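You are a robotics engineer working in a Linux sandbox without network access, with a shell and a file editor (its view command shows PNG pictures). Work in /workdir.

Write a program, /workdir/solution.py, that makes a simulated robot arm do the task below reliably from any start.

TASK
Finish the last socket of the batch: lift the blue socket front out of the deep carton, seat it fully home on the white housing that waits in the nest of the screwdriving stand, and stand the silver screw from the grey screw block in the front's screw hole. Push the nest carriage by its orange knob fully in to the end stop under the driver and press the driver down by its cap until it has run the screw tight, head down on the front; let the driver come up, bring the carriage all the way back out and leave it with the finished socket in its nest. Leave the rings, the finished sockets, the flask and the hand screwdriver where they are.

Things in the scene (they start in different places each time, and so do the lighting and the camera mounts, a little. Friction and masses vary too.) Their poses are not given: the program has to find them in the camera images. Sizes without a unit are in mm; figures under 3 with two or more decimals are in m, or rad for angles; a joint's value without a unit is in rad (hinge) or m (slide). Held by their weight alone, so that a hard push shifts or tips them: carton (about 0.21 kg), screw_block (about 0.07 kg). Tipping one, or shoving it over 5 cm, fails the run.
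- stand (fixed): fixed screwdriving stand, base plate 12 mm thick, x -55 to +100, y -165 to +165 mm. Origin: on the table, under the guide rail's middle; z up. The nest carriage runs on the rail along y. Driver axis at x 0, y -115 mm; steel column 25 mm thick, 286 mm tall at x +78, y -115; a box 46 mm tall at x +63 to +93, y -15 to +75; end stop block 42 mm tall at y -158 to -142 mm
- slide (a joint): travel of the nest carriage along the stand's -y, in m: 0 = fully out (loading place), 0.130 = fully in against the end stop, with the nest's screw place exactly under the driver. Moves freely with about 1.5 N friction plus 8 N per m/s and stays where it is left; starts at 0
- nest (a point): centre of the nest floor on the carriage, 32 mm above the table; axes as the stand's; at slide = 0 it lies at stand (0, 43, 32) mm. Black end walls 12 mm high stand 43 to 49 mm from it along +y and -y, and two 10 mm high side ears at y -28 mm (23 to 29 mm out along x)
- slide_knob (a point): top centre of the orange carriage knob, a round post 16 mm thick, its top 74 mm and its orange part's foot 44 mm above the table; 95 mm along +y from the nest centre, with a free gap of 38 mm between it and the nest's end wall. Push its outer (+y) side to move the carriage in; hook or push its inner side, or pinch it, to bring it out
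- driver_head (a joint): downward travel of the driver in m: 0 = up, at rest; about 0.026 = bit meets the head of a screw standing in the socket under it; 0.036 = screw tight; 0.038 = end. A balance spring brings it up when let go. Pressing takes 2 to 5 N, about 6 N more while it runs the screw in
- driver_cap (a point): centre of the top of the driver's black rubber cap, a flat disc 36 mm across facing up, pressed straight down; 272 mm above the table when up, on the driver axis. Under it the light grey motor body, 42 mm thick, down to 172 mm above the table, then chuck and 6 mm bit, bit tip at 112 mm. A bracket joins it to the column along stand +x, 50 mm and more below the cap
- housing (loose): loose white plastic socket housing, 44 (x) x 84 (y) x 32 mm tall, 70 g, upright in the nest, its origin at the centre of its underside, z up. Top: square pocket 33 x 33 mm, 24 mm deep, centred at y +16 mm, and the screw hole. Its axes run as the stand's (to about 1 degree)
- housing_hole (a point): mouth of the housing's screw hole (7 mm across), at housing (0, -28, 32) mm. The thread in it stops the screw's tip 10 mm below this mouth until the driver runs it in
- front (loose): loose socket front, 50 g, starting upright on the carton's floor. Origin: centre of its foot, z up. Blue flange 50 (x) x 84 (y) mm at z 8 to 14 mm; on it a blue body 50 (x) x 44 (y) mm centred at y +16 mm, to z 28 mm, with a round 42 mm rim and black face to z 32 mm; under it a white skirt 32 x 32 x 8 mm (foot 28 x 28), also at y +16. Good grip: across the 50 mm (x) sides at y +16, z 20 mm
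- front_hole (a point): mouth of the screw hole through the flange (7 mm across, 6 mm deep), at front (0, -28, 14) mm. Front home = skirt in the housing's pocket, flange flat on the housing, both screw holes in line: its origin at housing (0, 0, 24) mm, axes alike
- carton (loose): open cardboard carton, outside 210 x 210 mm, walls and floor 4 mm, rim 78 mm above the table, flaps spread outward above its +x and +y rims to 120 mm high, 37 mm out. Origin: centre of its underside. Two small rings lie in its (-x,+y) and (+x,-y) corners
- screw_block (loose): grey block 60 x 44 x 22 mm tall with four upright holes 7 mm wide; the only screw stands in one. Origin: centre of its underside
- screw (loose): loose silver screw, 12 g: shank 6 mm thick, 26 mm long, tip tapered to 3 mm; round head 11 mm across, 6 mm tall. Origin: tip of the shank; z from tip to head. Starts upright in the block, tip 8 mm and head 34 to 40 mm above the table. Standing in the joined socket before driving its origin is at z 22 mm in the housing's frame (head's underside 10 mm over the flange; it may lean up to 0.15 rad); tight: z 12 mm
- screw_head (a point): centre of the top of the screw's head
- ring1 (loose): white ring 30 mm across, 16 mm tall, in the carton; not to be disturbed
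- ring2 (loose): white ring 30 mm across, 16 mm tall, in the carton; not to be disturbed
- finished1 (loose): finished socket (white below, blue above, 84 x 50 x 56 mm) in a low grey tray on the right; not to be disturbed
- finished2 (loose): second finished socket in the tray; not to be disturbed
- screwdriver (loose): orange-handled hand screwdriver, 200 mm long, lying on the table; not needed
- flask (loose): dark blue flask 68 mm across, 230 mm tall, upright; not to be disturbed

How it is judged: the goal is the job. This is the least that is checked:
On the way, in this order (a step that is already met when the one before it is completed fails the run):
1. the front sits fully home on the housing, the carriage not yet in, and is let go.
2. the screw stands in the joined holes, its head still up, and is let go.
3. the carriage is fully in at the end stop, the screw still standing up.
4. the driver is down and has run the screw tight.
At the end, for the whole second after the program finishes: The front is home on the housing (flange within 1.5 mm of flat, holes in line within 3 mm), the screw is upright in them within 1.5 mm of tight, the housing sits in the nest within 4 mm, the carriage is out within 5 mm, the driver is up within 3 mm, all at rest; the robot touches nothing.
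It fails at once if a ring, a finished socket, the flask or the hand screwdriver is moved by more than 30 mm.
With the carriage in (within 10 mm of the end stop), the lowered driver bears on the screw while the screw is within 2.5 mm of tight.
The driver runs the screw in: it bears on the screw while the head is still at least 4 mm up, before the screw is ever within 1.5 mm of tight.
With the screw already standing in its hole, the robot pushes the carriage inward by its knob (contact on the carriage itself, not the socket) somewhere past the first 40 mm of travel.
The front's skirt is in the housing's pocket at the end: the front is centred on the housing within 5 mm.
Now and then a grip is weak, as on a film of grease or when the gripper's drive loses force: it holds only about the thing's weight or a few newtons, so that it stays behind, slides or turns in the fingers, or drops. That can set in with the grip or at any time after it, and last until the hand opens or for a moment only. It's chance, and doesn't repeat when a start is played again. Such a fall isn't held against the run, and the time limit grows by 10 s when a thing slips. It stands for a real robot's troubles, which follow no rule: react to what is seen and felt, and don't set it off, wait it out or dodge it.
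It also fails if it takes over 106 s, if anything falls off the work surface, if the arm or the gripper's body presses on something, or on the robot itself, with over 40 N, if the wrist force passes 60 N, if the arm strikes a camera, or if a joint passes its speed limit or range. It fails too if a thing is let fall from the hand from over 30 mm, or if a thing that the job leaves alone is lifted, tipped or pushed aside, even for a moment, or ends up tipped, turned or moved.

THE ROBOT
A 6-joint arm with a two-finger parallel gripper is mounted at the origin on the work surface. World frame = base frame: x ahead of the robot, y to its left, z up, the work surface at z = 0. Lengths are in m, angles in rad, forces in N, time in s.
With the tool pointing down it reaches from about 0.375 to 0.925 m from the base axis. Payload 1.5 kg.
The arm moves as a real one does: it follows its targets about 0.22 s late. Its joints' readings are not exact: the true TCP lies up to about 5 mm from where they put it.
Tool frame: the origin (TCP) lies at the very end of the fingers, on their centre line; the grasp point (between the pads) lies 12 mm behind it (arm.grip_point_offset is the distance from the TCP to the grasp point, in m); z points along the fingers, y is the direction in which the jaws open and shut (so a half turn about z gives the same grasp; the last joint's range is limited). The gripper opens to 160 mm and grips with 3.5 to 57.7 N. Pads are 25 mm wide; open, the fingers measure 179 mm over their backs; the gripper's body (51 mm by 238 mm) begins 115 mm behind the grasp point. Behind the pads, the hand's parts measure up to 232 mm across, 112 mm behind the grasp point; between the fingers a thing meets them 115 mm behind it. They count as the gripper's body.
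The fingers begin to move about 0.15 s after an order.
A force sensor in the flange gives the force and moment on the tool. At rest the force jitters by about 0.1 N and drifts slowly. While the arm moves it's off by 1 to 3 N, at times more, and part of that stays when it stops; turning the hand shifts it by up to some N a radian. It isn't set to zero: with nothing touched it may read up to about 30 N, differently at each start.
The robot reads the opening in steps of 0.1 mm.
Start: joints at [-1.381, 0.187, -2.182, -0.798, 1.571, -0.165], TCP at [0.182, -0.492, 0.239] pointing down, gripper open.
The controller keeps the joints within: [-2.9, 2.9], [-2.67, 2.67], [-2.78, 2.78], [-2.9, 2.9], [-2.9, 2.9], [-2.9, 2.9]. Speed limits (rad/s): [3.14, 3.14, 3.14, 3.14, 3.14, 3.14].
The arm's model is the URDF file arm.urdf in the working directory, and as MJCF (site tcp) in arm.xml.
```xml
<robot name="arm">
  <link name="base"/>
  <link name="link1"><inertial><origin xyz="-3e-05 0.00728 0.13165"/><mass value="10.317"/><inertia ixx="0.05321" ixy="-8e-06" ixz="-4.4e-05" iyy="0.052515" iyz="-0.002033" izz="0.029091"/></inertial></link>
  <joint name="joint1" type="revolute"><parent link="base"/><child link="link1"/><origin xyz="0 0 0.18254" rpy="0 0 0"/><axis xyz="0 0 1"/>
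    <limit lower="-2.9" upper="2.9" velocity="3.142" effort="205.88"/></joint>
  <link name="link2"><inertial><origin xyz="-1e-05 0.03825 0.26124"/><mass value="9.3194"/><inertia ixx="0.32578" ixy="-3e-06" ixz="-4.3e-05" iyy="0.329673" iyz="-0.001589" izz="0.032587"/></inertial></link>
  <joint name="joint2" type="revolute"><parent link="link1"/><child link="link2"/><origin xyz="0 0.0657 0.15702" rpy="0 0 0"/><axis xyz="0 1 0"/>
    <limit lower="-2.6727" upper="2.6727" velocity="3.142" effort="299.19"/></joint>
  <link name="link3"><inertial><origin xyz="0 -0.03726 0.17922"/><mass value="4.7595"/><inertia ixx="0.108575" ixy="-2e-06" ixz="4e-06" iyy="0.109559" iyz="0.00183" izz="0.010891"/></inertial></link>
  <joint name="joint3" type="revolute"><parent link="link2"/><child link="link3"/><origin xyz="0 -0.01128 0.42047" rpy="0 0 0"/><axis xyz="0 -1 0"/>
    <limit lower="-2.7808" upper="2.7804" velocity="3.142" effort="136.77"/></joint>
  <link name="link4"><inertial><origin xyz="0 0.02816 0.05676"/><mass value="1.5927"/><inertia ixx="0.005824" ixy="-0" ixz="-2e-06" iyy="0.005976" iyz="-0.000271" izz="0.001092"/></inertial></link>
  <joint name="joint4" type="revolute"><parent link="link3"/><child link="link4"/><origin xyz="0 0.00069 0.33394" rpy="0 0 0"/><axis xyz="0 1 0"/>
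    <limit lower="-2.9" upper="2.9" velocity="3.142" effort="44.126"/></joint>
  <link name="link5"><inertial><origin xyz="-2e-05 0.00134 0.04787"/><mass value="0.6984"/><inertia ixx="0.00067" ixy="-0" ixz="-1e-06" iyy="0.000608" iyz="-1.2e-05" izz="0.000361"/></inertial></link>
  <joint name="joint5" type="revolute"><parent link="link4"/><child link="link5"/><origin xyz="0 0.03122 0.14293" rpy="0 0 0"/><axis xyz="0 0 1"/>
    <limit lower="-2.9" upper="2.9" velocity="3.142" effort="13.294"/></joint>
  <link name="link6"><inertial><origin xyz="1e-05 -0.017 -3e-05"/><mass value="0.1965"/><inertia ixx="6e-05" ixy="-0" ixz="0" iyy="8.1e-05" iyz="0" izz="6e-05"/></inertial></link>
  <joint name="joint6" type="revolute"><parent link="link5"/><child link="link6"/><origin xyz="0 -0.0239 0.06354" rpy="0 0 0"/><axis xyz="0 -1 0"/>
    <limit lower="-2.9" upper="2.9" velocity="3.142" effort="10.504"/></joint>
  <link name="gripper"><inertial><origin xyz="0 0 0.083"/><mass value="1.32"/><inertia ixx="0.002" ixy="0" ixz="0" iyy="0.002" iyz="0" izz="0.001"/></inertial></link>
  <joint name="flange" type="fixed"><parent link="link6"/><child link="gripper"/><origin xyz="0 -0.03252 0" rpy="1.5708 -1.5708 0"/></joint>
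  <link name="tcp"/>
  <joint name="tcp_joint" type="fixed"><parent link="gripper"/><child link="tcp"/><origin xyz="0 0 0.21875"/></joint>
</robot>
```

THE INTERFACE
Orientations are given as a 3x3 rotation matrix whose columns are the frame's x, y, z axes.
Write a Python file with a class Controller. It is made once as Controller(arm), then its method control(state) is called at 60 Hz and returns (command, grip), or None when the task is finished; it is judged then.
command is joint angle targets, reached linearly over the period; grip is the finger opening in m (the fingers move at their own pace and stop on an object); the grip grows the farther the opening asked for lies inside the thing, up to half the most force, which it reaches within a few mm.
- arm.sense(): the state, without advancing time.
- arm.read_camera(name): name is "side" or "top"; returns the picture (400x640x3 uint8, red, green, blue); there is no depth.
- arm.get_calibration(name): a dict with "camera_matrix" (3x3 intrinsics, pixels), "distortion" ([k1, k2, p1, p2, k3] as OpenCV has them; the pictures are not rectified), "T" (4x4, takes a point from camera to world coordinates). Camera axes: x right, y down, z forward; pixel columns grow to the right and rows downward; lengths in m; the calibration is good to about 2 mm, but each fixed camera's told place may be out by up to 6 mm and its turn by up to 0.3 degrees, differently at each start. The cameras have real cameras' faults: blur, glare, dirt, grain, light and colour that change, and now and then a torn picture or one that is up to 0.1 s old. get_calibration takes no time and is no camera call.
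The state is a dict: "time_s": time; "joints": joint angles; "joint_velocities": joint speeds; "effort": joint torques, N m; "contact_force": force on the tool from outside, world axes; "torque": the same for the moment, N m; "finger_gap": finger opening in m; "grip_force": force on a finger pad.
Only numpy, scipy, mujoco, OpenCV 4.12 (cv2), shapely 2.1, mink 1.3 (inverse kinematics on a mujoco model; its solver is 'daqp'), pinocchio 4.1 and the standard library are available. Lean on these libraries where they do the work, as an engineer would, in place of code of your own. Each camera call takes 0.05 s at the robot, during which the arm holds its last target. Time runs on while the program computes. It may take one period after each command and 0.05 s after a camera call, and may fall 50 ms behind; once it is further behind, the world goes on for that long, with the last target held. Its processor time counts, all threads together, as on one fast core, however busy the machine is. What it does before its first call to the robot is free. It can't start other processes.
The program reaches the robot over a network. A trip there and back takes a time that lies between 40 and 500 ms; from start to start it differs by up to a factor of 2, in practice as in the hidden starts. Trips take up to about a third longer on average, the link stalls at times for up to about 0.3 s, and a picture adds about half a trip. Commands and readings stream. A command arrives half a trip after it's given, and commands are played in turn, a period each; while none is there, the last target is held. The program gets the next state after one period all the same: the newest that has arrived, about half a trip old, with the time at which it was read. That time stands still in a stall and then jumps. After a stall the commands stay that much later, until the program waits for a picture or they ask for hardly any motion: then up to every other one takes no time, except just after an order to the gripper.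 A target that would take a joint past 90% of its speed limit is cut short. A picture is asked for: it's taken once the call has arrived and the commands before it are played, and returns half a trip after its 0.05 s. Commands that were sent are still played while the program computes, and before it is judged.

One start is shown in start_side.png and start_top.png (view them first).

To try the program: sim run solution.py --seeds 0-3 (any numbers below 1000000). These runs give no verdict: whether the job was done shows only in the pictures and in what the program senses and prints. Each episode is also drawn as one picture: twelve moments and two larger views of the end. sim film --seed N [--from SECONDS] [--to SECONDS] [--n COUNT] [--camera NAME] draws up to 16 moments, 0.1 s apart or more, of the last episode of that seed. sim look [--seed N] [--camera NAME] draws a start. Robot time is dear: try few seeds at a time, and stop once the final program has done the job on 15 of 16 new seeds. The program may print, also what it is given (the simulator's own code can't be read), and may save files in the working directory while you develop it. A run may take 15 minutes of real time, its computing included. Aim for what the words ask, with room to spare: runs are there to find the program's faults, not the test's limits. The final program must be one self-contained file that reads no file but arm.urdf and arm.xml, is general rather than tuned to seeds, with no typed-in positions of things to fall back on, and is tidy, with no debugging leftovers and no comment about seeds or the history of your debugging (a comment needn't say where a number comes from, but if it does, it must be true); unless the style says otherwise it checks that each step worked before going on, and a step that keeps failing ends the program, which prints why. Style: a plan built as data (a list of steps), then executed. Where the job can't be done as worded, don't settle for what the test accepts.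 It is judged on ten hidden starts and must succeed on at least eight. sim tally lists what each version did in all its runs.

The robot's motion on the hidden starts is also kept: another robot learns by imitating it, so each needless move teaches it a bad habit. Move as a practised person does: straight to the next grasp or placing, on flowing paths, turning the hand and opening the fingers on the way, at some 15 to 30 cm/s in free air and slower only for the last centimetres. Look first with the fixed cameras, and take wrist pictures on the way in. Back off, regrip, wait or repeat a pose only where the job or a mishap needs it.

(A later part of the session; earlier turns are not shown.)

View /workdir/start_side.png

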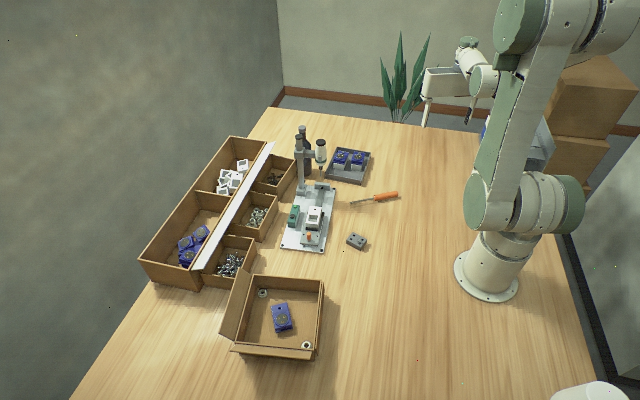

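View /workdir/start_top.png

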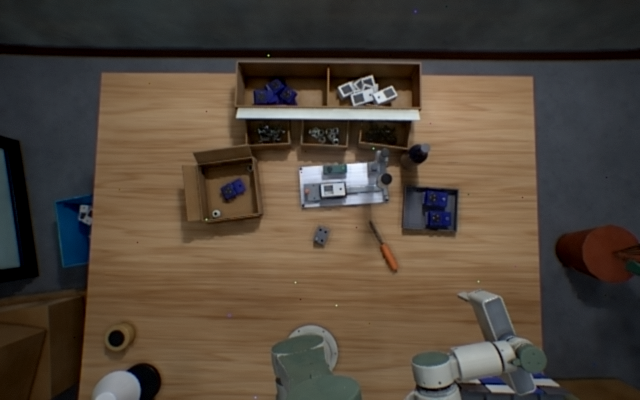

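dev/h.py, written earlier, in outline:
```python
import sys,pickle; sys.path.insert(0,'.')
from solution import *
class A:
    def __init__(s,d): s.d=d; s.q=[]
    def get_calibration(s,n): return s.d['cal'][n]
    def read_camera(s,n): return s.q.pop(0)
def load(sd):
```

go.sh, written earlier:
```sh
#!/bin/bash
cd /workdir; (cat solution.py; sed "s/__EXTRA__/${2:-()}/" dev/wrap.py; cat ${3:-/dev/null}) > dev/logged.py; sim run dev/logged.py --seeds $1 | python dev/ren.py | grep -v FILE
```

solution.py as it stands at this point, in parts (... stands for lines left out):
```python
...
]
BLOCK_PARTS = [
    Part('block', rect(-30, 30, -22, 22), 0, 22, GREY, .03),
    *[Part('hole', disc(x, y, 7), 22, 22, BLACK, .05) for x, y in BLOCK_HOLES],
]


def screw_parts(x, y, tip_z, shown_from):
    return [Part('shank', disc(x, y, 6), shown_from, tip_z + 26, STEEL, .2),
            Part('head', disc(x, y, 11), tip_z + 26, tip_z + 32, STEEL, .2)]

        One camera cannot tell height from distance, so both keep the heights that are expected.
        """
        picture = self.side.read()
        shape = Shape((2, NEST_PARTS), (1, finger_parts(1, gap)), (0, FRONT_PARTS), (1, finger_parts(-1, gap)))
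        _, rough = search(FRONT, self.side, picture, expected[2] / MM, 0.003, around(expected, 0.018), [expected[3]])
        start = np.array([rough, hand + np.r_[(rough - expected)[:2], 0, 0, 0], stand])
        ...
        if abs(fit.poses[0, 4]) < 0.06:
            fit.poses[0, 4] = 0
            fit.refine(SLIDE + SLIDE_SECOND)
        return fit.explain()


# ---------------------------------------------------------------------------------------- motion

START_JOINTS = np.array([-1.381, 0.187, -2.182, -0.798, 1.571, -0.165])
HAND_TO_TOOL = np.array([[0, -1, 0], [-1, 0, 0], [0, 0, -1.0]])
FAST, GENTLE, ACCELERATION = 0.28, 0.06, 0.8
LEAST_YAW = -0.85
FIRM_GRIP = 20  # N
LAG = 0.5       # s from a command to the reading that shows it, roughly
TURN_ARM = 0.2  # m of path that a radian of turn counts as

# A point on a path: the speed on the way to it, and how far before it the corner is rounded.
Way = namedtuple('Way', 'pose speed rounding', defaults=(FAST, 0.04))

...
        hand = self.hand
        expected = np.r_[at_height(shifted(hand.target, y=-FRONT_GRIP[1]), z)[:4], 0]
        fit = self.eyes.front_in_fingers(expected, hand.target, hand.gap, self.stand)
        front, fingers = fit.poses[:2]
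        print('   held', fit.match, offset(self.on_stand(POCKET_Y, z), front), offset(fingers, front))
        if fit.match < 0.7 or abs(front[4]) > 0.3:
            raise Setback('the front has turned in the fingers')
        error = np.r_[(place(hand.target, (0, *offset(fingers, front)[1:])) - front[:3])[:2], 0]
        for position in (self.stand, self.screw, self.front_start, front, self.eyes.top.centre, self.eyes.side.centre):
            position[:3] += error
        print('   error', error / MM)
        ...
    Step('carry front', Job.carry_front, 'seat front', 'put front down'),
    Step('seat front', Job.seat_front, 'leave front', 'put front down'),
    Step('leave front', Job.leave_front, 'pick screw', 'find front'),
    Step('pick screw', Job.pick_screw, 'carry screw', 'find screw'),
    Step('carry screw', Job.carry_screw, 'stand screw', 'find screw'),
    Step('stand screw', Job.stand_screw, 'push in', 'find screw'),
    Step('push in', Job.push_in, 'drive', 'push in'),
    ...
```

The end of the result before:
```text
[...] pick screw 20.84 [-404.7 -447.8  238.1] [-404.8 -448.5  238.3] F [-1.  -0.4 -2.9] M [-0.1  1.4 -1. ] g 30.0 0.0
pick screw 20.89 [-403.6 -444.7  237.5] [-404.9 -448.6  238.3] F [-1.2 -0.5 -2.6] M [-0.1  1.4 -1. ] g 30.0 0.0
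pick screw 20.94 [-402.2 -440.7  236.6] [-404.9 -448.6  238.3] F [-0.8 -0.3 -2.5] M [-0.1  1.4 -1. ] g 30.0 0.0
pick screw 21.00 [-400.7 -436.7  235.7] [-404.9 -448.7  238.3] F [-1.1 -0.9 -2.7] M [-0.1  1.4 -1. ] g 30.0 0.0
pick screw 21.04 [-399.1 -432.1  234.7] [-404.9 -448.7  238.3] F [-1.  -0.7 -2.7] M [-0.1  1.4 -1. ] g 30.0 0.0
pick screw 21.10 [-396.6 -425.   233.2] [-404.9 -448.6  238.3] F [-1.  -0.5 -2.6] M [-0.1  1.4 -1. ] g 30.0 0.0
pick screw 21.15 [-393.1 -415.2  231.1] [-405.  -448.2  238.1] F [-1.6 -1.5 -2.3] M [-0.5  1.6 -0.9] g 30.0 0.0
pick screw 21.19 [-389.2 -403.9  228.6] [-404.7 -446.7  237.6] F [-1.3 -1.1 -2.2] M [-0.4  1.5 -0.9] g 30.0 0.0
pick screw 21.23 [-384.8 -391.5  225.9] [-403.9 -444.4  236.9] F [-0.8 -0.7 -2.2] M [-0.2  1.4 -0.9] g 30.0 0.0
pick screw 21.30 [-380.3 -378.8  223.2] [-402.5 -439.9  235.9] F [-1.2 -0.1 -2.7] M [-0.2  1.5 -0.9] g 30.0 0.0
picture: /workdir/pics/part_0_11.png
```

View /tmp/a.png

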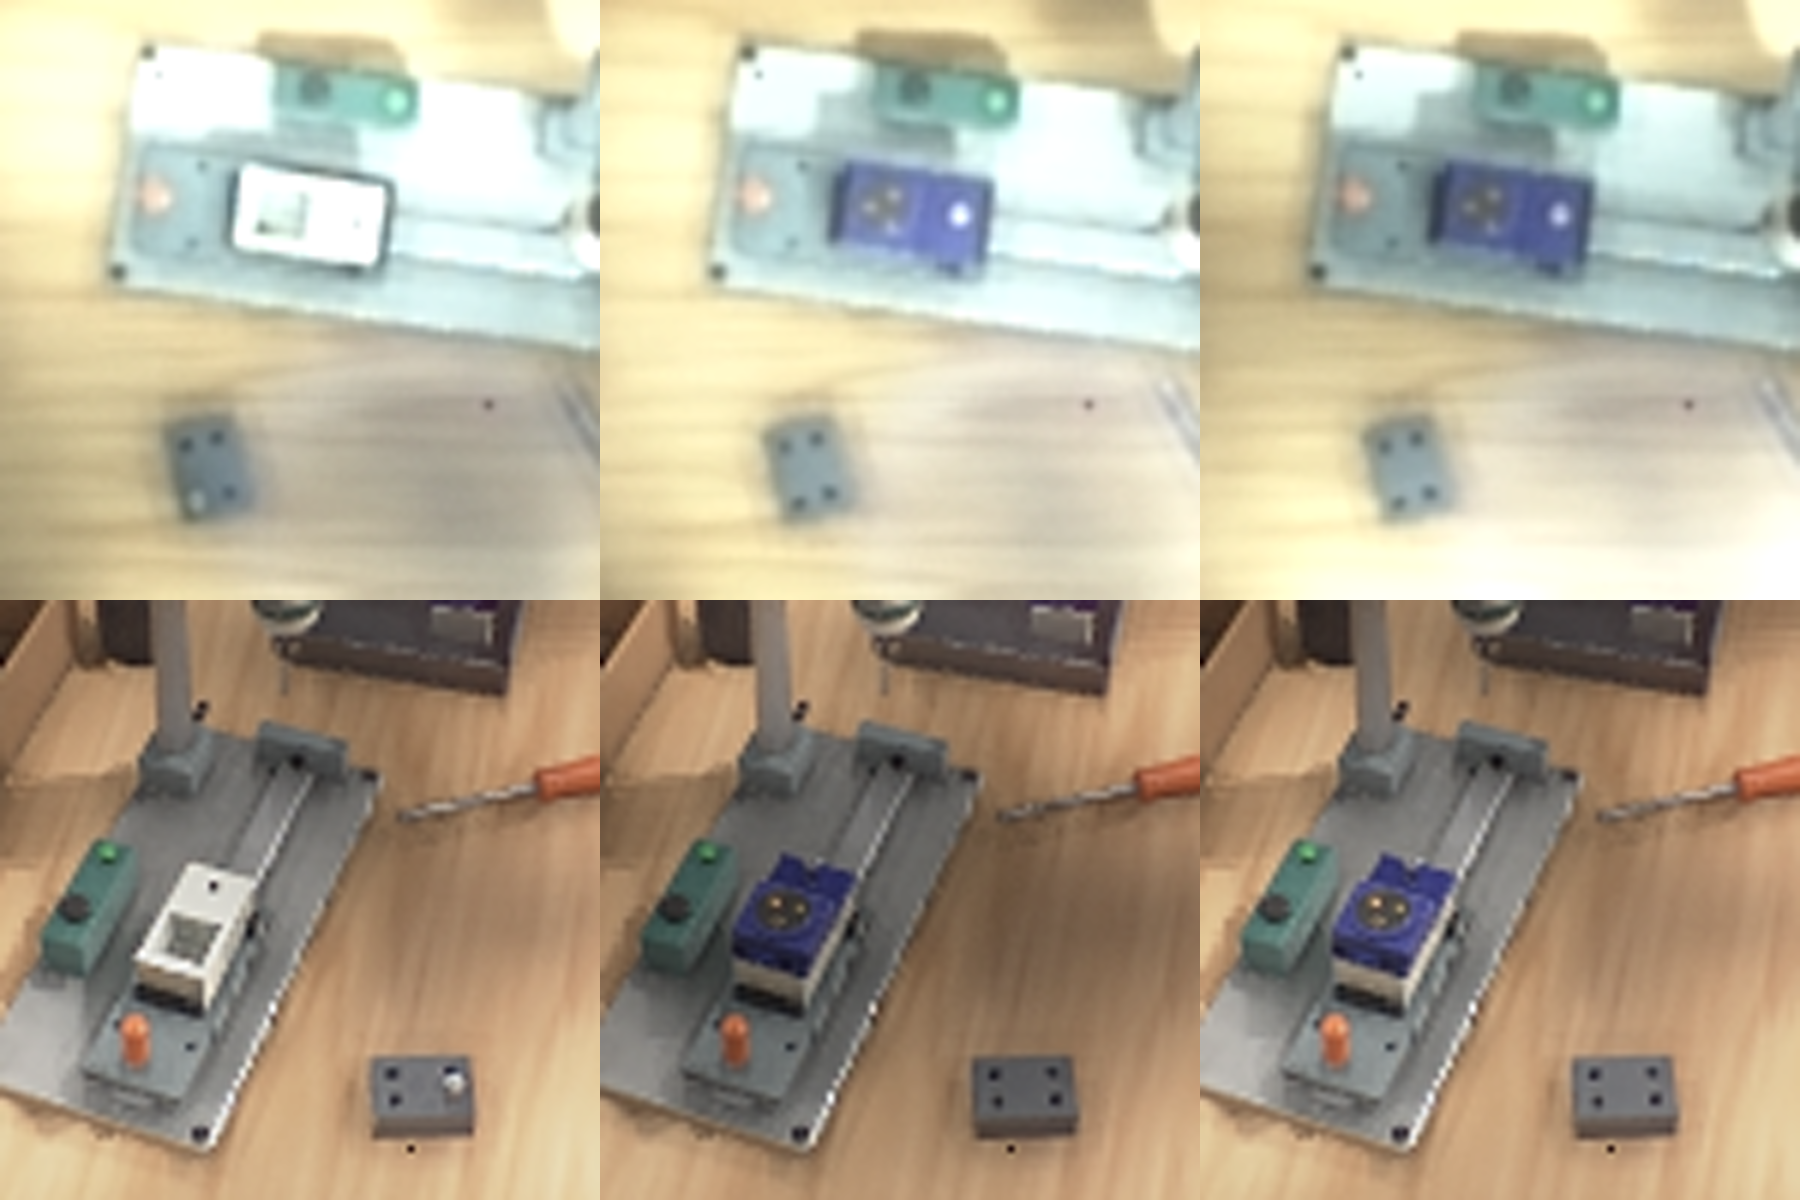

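```bash
cd /workdir; cat > dev/dips.py <<'E'
import pickle,sys,numpy as np
for sd in sys.argv[1:]:
    d=pickle.load(open(f'data/r{sd}.pkl','rb')); on=None; t0=None; prev=0
    for tag,st,t,p,o in d['log']:
        g=st['grip_force']; closing=abs(o-.042)<1e-4 or abs(o-.003)<1e-4
        if not closing: 
            if on: print(sd,'dip',on,'until open; min',round(mn,1))
            t0=None;on=None;continue
        if t0 is None and g>5: t0=st['time_s']
        if t0 is not None and st['time_s']>t0+.1:
            if g<22 and not on: on=(tag,round(st['time_s']-t0,2));mn=g;ts=st['time_s']
            if on: mn=min(mn,g)
            if on and g>25: print(sd,'dip',on,'for',round(st['time_s']-ts,2),'min',round(mn,1)); on=None
E
python dev/dips.py $(seq 2 21); cat > dev/h6.py <<'E'
from h import *
acc=[];acc2=[]
for sd in (13,14,15,16,17,19,20):
    d,a,e=load(sd); S=e.find_stand(); tag,n,pic,st,k=d['pics'][2]; T=d['log'][k-1][2]
    L=[l for l in d['log'] if l[0]=='push in'][-1]; SS=d['job']['stand']; true=shifted(SS,y=offset(SS,L[3])[1]-28.5)
    H=T+np.r_[(S-true)[:3],0,0]
    for y,A_ in ((25.5,acc),(12.5,acc2)):
        g=np.stack(np.broadcast_arrays(np.arange(150,-150,-1/3)[None],y,np.arange(240,-30,-1/3)[:,None]),-1)
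        im=e.side.sample(np.float32(pic),place(H,g));A_.append(im/im.mean()*120)
o=[]
for A_ in (acc,acc2):
    im=np.clip(np.mean(A_,0),0,255).astype(np.uint8)[...,::-1].copy()
    for z in range(-20,240,10):
        for x in range(-140,150,10): cv2.circle(im,((150-x)*3,(240-z)*3),2 if x%50==0 and z%50==0 else 0,(0,0,255),-1)
    o.append(im)
cv2.imwrite('/tmp/a.png',np.hstack(o))
E
python dev/h6.py >/dev/null
```

View /tmp/a.png

```text
5 dip ('carry the front', 0.22) until open; min 12.8
6 dip ('carry the front', 1.08) for 0.13 min 3.1
11 dip ('carry screw', 0.33) until open; min 9.4
12 dip ('carry front', 0.21) until open; min 17.8
13 dip ('seat front', 4.21) until open; min 21.0
13 dip ('carry screw', 0.2) until open; min 0.0
21 dip ('carry front', 1.05) until open; min 21.6
```

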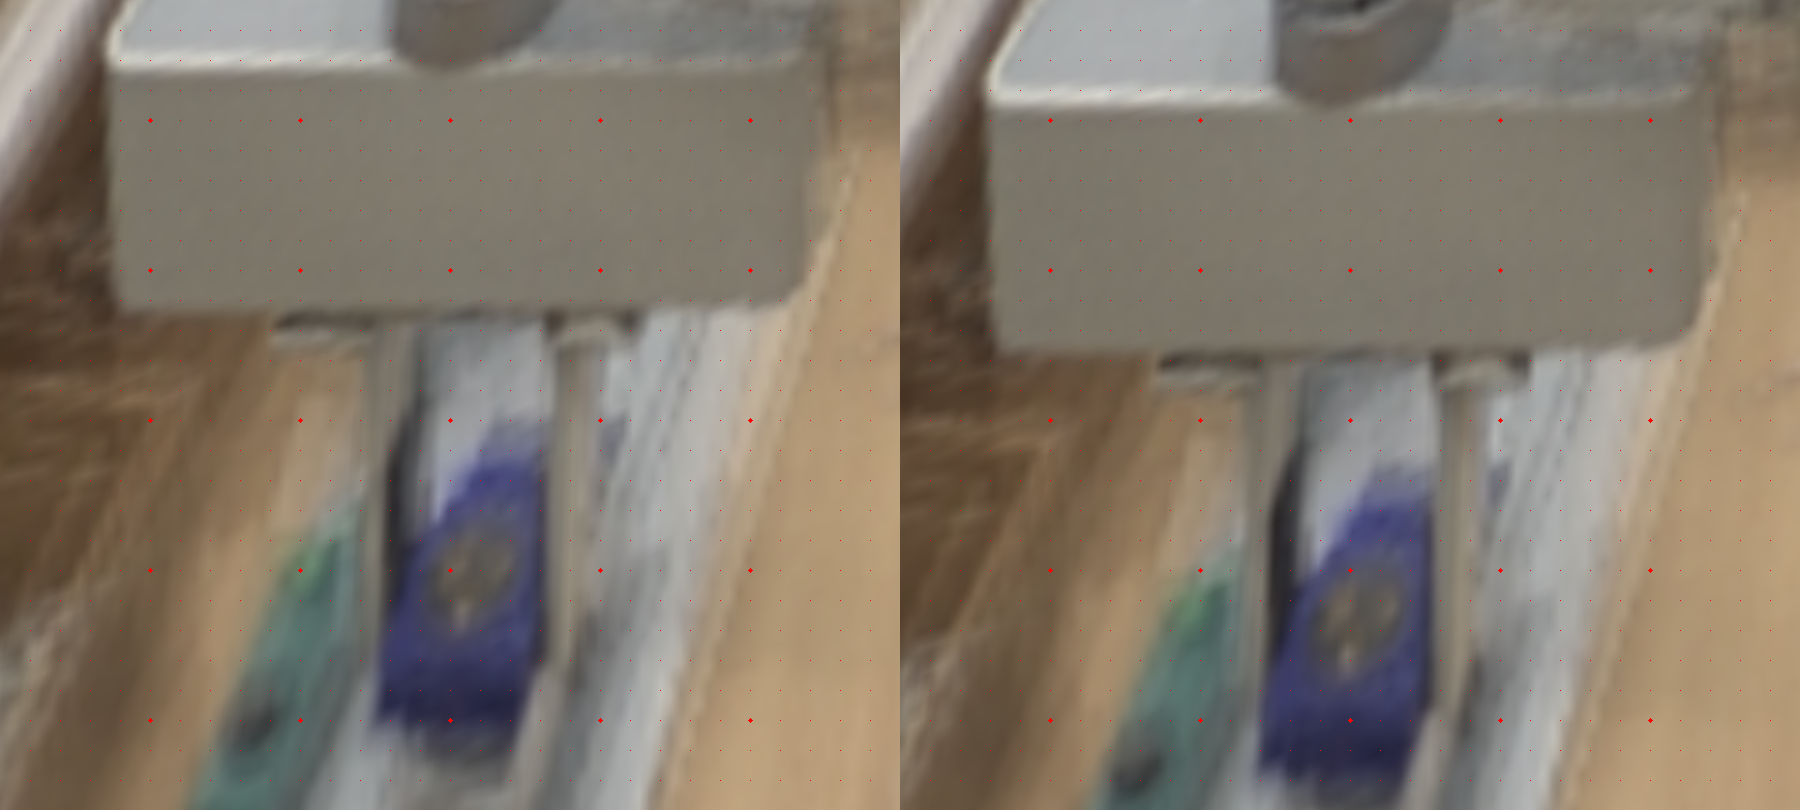

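```bash
cd /workdir; cat > dev/h7.py <<'E'
from h import *
BODY=[Part('slider',rect(28,60,-12.5,12.5),122,130,WHITE,.2),Part('slider',rect(-60,-28,-12.5,12.5),122,130,WHITE,.2),Part('hand',rect(-116,116,-25.5,25.5),136,218,WHITE,.05)]
R=[]
for sd in (2,3,4,5,7,8,9,13,14,15,16,17,19,20):
    d,a,e=load(sd); S=e.find_stand(); tag,n,pic,st,k=d['pics'][2]; T=d['log'][k-1][2]; pic=np.float32(pic)
    L=[l for l in d['log'] if l[0].startswith('push')][-1]; SS=d['job']['stand']; true=offset(SS,L[3])[1]-28.5+offset(S,SS)[1]
    ex=at_height(shifted(T,y=3 if sd>9 else 0),79 if sd>9 else 72); a.q=[pic]; f=e.front_in_fingers(ex,T,50,S); F=f.poses[0]
    shape=Shape((2,NEST_PARTS),(0,finger_parts(1,50)),(1,FRONT_PARTS),(0,finger_parts(-1,50)+BODY))
    H=shifted(T,offset(T,F)[0]); g=Fit(shape,e.side,pic,[H,F,S]); ys=np.arange(-15,15.1,3);c=[]
    for y in ys: g.poses[0]=shifted(H,y=y); c.append(g.explain().cost)
    g.poses[0]=shifted(H,y=ys[np.argmin(c)]); g.refine([(0,1)])
    R.append([-true,offset(T,f.poses[1])[1]+true,offset(T,g.poses[0])[1]+true]);print('R',sd,np.array(R[-1]),np.round(c-min(c)))
print('R',np.mean(R,0),np.std(R,0))
E
python dev/h7.py | grep ^R
```

```text
R 2 [ 4.5 -1.8 -2. ] [895. 754. 599. 424. 238.  80.   0.  74. 257. 489. 715.]
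R 3 [-4.5  0.8 -2.7] [256. 131.  35.   0.  44. 152. 280. 413. 537. 650. 744.]
R 4 [ 0.4 -0.7  0.5] [201. 172. 131.  88.  41.   2.   0.  48. 127. 225. 326.]
R 5 [-0.6 -0.4 -2.2] [ 578.  416.  255.  100.    0.   34.  187.  401.  630.  851. 1044.]
R 7 [-0.8  0.3 -1.9] [335. 252. 159.  68.   0.   5.  89. 218. 352. 469. 558.]
R 8 [-6.5 -4.4 -1.2] [ 64.  33.   6.   0.  38. 116. 203. 293. 375. 454. 530.]
R 9 [ 7.6 -5.4 -3.2] [656. 553. 440. 325. 207. 101.  17.   0.  65. 182. 325.]
R 13 [ 0.9  0.5 -3.3] [506. 375. 231.  98.   8.   0.  97. 271. 467. 665. 835.]
R 14 [ 1.4 -4.7  0.4] [233. 185. 138.  93.  54.  18.   0.  22.  72. 114. 140.]
R 15 [ 2.2  0.8 -0.2] [154. 134. 111.  79.  47.  14.   0.  17.  66. 126. 180.]
R 16 [-7.2 -2.9  0.5] [336. 181.  53.   0.  73. 191. 315. 435. 561. 698. 824.]
R 17 [-0.3  0.  -2.8] [496. 360. 218.  84.   0.  21. 141. 304. 476. 639. 780.]
R 19 [ 2.9  4.1 -0.1] [775. 679. 547. 401. 228.  74.   0.  45. 156. 272. 410.]
R 20 [-5.7 -1.3  0.1] [106.  65.  26.   0.  11.  75. 166. 264. 359. 449. 533.]
R [-0.4 -1.1 -1.3] [4.1 2.5 1.4]
```

```bash
cd /workdir; python - <<'E'
s=open('solution.py').read()
def rep(a,b):
    global s
    assert a in s,a
    s=s.replace(a,b)
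def between(a,b,new):
    global s
    i=s.index(a); j=s.index(b,i) if b else len(s); s=s[:i]+new+s[j:]
rep('''def screw_parts(''','''HAND_PARTS = [
    *[Part('slider', rect(28 * side, 60 * side, -12.5, 12.5), 122, 130, WHITE, .2) for side in (1, -1)],
    Part('hand', rect(-116, 116, -25.5, 25.5), 136, 218, WHITE, .05),
]


def screw_parts(''')
rep("BLOCK_HOLES],\n]\n\n\nHAND","BLOCK_HOLES],\n]\nHAND")
rep('''        picture = self.side.read()
        shape = Shape((2''','''        picture = self.pictures[self.side] = self.side.read()
        shape = Shape((2''')
rep('''        return fit.explain()
''','''        return fit.explain()

    def hand_over_front(self, hand, gap, front, stand):
        """Where the hand is in that same picture: centred on the front, and found along its y axis."""
        shape = Shape((2, NEST_PARTS), (0, finger_parts(1, gap)), (1, FRONT_PARTS), (0, finger_parts(-1, gap) + HAND_PARTS))
        hand = shifted(hand, x=offset(hand, front)[0])
        fit, trials = self.fit(shape, self.side, [hand, front, stand]), []
        for y in range(-12, 13, 6):
            fit.poses[0] = hand + (0, y * MM, 0, 0, 0)
            trials.append((fit.explain().cost, fit.poses.copy()))
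        fit.poses = min(trials, key=lambda trial: trial[0])[1]
        seen = fit.refine([(0, 1)], rounds=4).poses[0]
        return at_height(shifted(hand, y=offset(hand, seen)[1]), hand[2] / MM)
''')
rep("        front, fingers = fit.poses[:2]\n        print('   held', fit.match, offset(self.on_stand(POCKET_Y, z), front), offset(fingers, front))","        front = fit.poses[0]\n        print('   held', fit.match, offset(self.on_stand(POCKET_Y, z), front))")
rep("        error = np.r_[(place(hand.target, (0, *offset(fingers, front)[1:])) - front[:3])[:2], 0]\n","        error = (hand.target - self.eyes.hand_over_front(hand.target, hand.gap, front, self.stand))[:3]\n")
open('solution.py','w').write(s)
E
cat > dev/drop.py <<'E'

_Logged=Controller
class Controller(_Logged):
    WHAT,T0,T1,STOP=__CFG__
    def control(s,st):
        if not hasattr(s,'when'): s.when=np.random.default_rng(int.from_bytes(_os.urandom(4))).uniform(s.T0,s.T1); s.k=0; print('DROP',s.WHAT,s.when)
        if s.STOP and s.k and s.step.name==s.STOP: s.periods=iter(())
        r=super().control(st)
        if s.step.name=='carry '+s.WHAT and s.k<9999:
            s.k+=1
            if 0<s.k/60-s.when<.25: return r[0],(.0135 if s.WHAT=='screw' else .052)
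        elif s.k: s.k=9999
        return r
E
sed "s/__CFG__/'screw',.35,1.5,'pick screw'/" dev/drop.py > /tmp/d.py; dev/go.sh 22-29 "()" /tmp/d.py | grep -v -e drawn -e peaks -e pitch -e ' stand 0' -e ' front 0.[89]'
cat > dev/pd.py <<'E'
import pickle,cv2,numpy as np,sys
rows=[]
for sd in sys.argv[1:]:
    d=pickle.load(open(f'data/r{sd}.pkl','rb'))
    P=[p for p in d['pics'] if p[0]=='find screw'][:2] or d['pics'][-2:]
    rows.append(np.hstack([cv2.resize(p[2][160:275,270:390],None,fx=4,fy=4,interpolation=cv2.INTER_CUBIC) for p in P]))
if len(rows)%2: rows.append(rows[0]*0)
cv2.imwrite('/tmp/a.png',np.vstack([np.hstack(rows[i:i+2]) for i in range(0,len(rows),2)])[...,::-1])
E
python dev/pd.py $(seq 22 29); mkdir -p data/drop; for i in $(seq 22 29); do cp data/r$i.pkl data/rd$i.pkl; done
```

View /tmp/a.png

```text
seed 22: ran (24.38 s, 1.71 s of it while the program computed)
  printed:
    DROP screw 1.0775887726919522
    screw block 0.8611816763877869 0.8528779745101929 [1.188 0.706 0.   ] 0.0
       held 0.8710249 [-2.06   0.233  0.   ]
       error [1.865 4.834 0.   ]
       seat 0.6452573475215218
       left 0.84763265 [ 0.56  -1.081  0.   ]
    Setback at "carry screw": the screw slipped out of the fingers
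    screw block 0.8617250919342041 0.8715759515762329 [1.626 0.597 0.   ] 0.0
     pick front 0.0, carry front 6.9, seat front 9.9, leave front 13.2, pick screw 13.4, carry screw 16.4, find screw 18.2, pick screw 21.7,
seed 23: ran (64.8 s, 3.11 s of it while the program computed)
  printed:
    DROP screw 0.7378152004141683
    screw block 0.916150689125061 0.8638283014297485 [ 0.308 -2.152  0.   ] 0.0
       held 0.8698684 [-5.329  9.145  0.   ]
       error [ 5.075 -2.461  0.   ]
       seat 19.56523732679674
       held 0.84124607 [  9.526 -10.022   0.   ]
       error [-8.548  8.839  0.   ]
       seat 11.974772319028936
       held 0.86859494 [-0.36  -0.121  0.   ]
       error [0.526 1.384 0.   ]
       seat 12.787435128383011
       held 0.8695422 [ 0.116 -0.152  0.   ]
       error [-0.3   -1.548  0.   ]
       seat 6.330878926165267
       held 0.87103873 [-5.636  5.7   -0.   ]
       error [ 5.284 -3.313  0.   ]
       seat 8.13088137330284
       held 0.87566304 [-0.806  2.513 -0.   ]
       error [ 0.484 -2.775  0.   ]
    Setback at "seat front": the skirt does not find the pocket
       held 0.8559051 [ 1.893  1.189 -0.   ]
       error [-1.785  1.024  0.   ]
       seat 8.402374163929915
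       held 0.8643602 [ 1.475  1.112 -0.   ]
       error [-1.316  1.429  0.   ]
       seat 7.474878766007276
       held 0.8636917 [-1.444 -0.224 -0.   ]
       error [1.481 0.229 0.   ]
       seat 0.7400350205173101
       left 0.91820735 [ 0.609 -0.772  0.   ]
    Setback at "carry screw": the screw slipped out of the fingers
    screw block 0.9149904847145081 0.8678032755851746 [ 0.535 -2.044  0.   ] 0.0
     pick front 0.0, carry front 6.6, seat front 9.6, put front down 30.3, find front 38.4, pick front 39.7, carry front 42.7, seat front 45.4, leave front 53.8, pick screw 54.1, carry screw 57.0, find screw 58.6, pick screw 62.1,
seed 24: ran (80.34 s, 4.55 s of it while the program computed)
  printed:
    DROP screw 1.2552788569250826
    screw block 0.8883680701255798 0.8944931626319885 [-1.099  0.583  0.   ] 0.0
       held 0.9117373 [-2.608  2.769  0.   ]
       error [2.594 2.588 0.   ]
       seat 7.165522711421734
       held 0.9210889 [-1.065  0.954  0.   ]
       error [ 1.07 -0.82  0.  ]
       seat 7.22716816829988
       held 0.8919553 [ 0.826 -3.257  0.   ]
       error [-0.826 -0.027  0.   ]
       seat 6.70457092419429
       held 0.8913924 [-0.325  4.527  0.   ]
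       error [0.324 0.16  0.   ]
       seat 7.769532332601921
       held 0.8955289 [-0.18   2.013  0.   ]
       error [0.178 0.464 0.   ]
       seat 8.00449898310885
       held 0.88909096 [ 0.554 -0.556  0.   ]
       error [-0.552 -0.488  0.   ]
    Setback at "seat front": the skirt does not find the pocket
    Setback at "carry front": the front slipped out of the fingers
    front 0.7973116636276245 0.9133763313293457 [2.161 0.23  0.   ] 0.0040000000000000036
       held 0.89175963 [0.5   0.034 0.   ]
       error [-0.5   -0.153  0.   ]
       seat 8.835049097312474
       held 0.8753852 [ 2.102 -0.54   0.   ]
       error [-2.106  0.572  0.   ]
       seat 7.789427744729182
       held 0.9059778 [-0.601 -3.657  0.   ]
       error [0.596 0.955 0.   ]
       seat 8.205920447383996
       held 0.86801016 [-0.321  3.571  0.   ]
       error [ 0.325 -0.74   0.   ]
       seat 7.961230861109753
       held 0.8807015 [-0.276  0.361  0.   ]
       error [ 0.278 -0.369  0.   ]
       seat 7.851655745618801
       held 0.90060663 [ 0.144 -3.604  0.   ]
       error [-0.144 -0.073  0.   ]
    Setback at "seat front": the skirt does not find the pocket
       held 0.89799076 [-0.438  0.142  0.   ]
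       error [0.436 0.339 0.   ]
       seat 8.73941069476236
       held 0.85900074 [ 1.783 -0.286  0.   ]
       error [-1.782 -0.17   0.   ]
       seat 7.78773781566236
       held 0.90734315 [-0.925 -3.415  0.   ]
       error [0.923 0.536 0.   ]
       seat 8.220614610640887
       held 0.8727365 [-0.282  3.54   0.   ]
       error [ 0.283 -0.082  0.   ]
       seat 7.973791578969464
       held 0.8865011 [-0.106 -0.236  0.   ]
       error [ 0.109 -0.444  0.   ]
       seat 7.907367010221433
       held 0.90552205 [ 0.077 -3.386  0.   ]
       error [-0.079  0.442  0.   ]
    Giving up at "seat front": the skirt does not find the pocket
     pick front 0.0, carry front 6.5, seat front 9.3, put front down 20.1, find front 28.9, pick front 30.2, carry front 32.6, put front down 33.5, find front 33.7, pick front 34.7, carry front 37.1, seat front 39.9, put front down 51.1, find front 60.5, pick front 61.8, carry front 64.2, seat front 66.9,
seed 25: ran (21.75 s, 1.53 s of it while the program computed)
  printed:
    DROP screw 0.4219809834046889
    screw block 0.8919990062713623 0.8617931008338928 [0.065 1.459 0.   ] 0.0
       held 0.77377516 [-3.535 -0.398  0.   ]
       error [3.55  0.305 0.   ]
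       seat 0.8278840574731106
       left 0.7857357 [ 0.974 -0.683  0.   ]
    Setback at "carry screw": the screw slipped out of the fingers
    screw block 0.8890091776847839 0.8734921216964722 [ 0.535 -1.397  0.   ] 0.0
     pick front 0.0, carry front 6.3, seat front 9.3, leave front 11.9, pick screw 12.2, carry screw 14.9, find screw 16.1, pick screw 19.3,
seed 26: ran (25.23 s, 1.44 s of it while the program computed)
  printed:
    DROP screw 1.242111941434772
    screw block 0.927855372428894 0.9158969521522522 [ 1.433 -0.439  0.   ] 0.0
       held 0.884947 [-1.837  1.283  0.   ]
       error [ 1.982 -2.322  0.   ]
       seat 0.9199745979618645
       left 0.91403955 [ 0.794 -1.519  0.   ]
       screw 0 0 True 57.34411803700914
    Setback at "stand screw": the screw slipped out of the fingers
    screw block 0.9290345907211304 0.9238151907920837 [-1.68   0.388  0.   ] 0.0
     pick front 0.0, carry front 6.2, seat front 9.1, leave front 11.7, pick screw 11.9, carry screw 14.7, stand screw 16.5, find screw 19.5, pick screw 22.9,
seed 27: ran (24.35 s, 1.43 s of it while the program computed)
  printed:
    DROP screw 0.832209098697208
    screw block 0.8951214551925659 0.867633044719696 [ 0.75 -1.18  0.  ] 0.0
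       held 0.77856326 [-1.268 -0.145  0.   ]
       error [1.279 0.163 0.   ]
       seat 0.4403365141083526
       left 0.825855 [ 0.744 -0.59   0.   ]
    Setback at "carry screw": the screw slipped out of the fingers
    screw block 0.9106026291847229 0.869238018989563 [ 0.23  -1.361  0.   ] 0.0
     pick front 0.0, carry front 6.8, seat front 9.9, leave front 12.9, pick screw 13.1, carry screw 16.3, find screw 18.0, pick screw 21.5,
seed 28: ran (42.79 s, 1.43 s of it while the program computed)
  printed:
    DROP screw 1.497042809957859
    screw block 0.895802915096283 0.8312013745307922 [ 0.472 -0.248  0.   ] 0.0
       held 0.6823617 [-2.599 -0.694  0.   ]
    Setback at "seat front": the front has turned in the fingers
       held 0.7577513 [-2.964  1.455  0.   ]
       error [ 2.211 -5.688  0.   ]
       seat 0.7125884749087374
       left 0.8071699 [ 1.432 -0.837  0.   ]
       screw 0 0 True 60.62277490932179
    Setback at "stand screw": the screw slipped out of the fingers
    screw block 0.908419668674469 0.8379533290863037 [ 0.317 -0.678  0.   ] 0.0
     pick front 0.0, carry front 6.3, put front down 9.1, find front 18.4, pick front 19.7, carry front 22.4, seat front 25.2, leave front 28.0, pick screw 28.3, carry screw 31.4, stand screw 33.3, find screw 36.3, pick screw 39.9,
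seed 29: ran (25.68 s, 1.05 s of it while the program computed)
  printed:
    DROP screw 1.4097818918925258
    screw block 0.8697380423545837 0.8692747354507446 [-0.618 -0.686  0.   ] 0.0
       held 0.90373194 [-2.422  2.011  0.   ]
       error [2.431 0.632 0.   ]
       seat 0.7683707130405615
       left 0.9179011 [ 0.718 -1.206  0.   ]
       screw 0 0 True 57.320711158129825
    Setback at "stand screw": the screw slipped out of the fingers
    screw block 0.8904500007629395 0.8732154369354248 [-0.87   0.644  0.   ] 0.0
     pick front 0.0, carry front 6.0, seat front 8.8, leave front 11.9, pick screw 12.1, carry screw 15.0, stand screw 16.9, find screw 19.9, pick screw 23.2,
8 run
```

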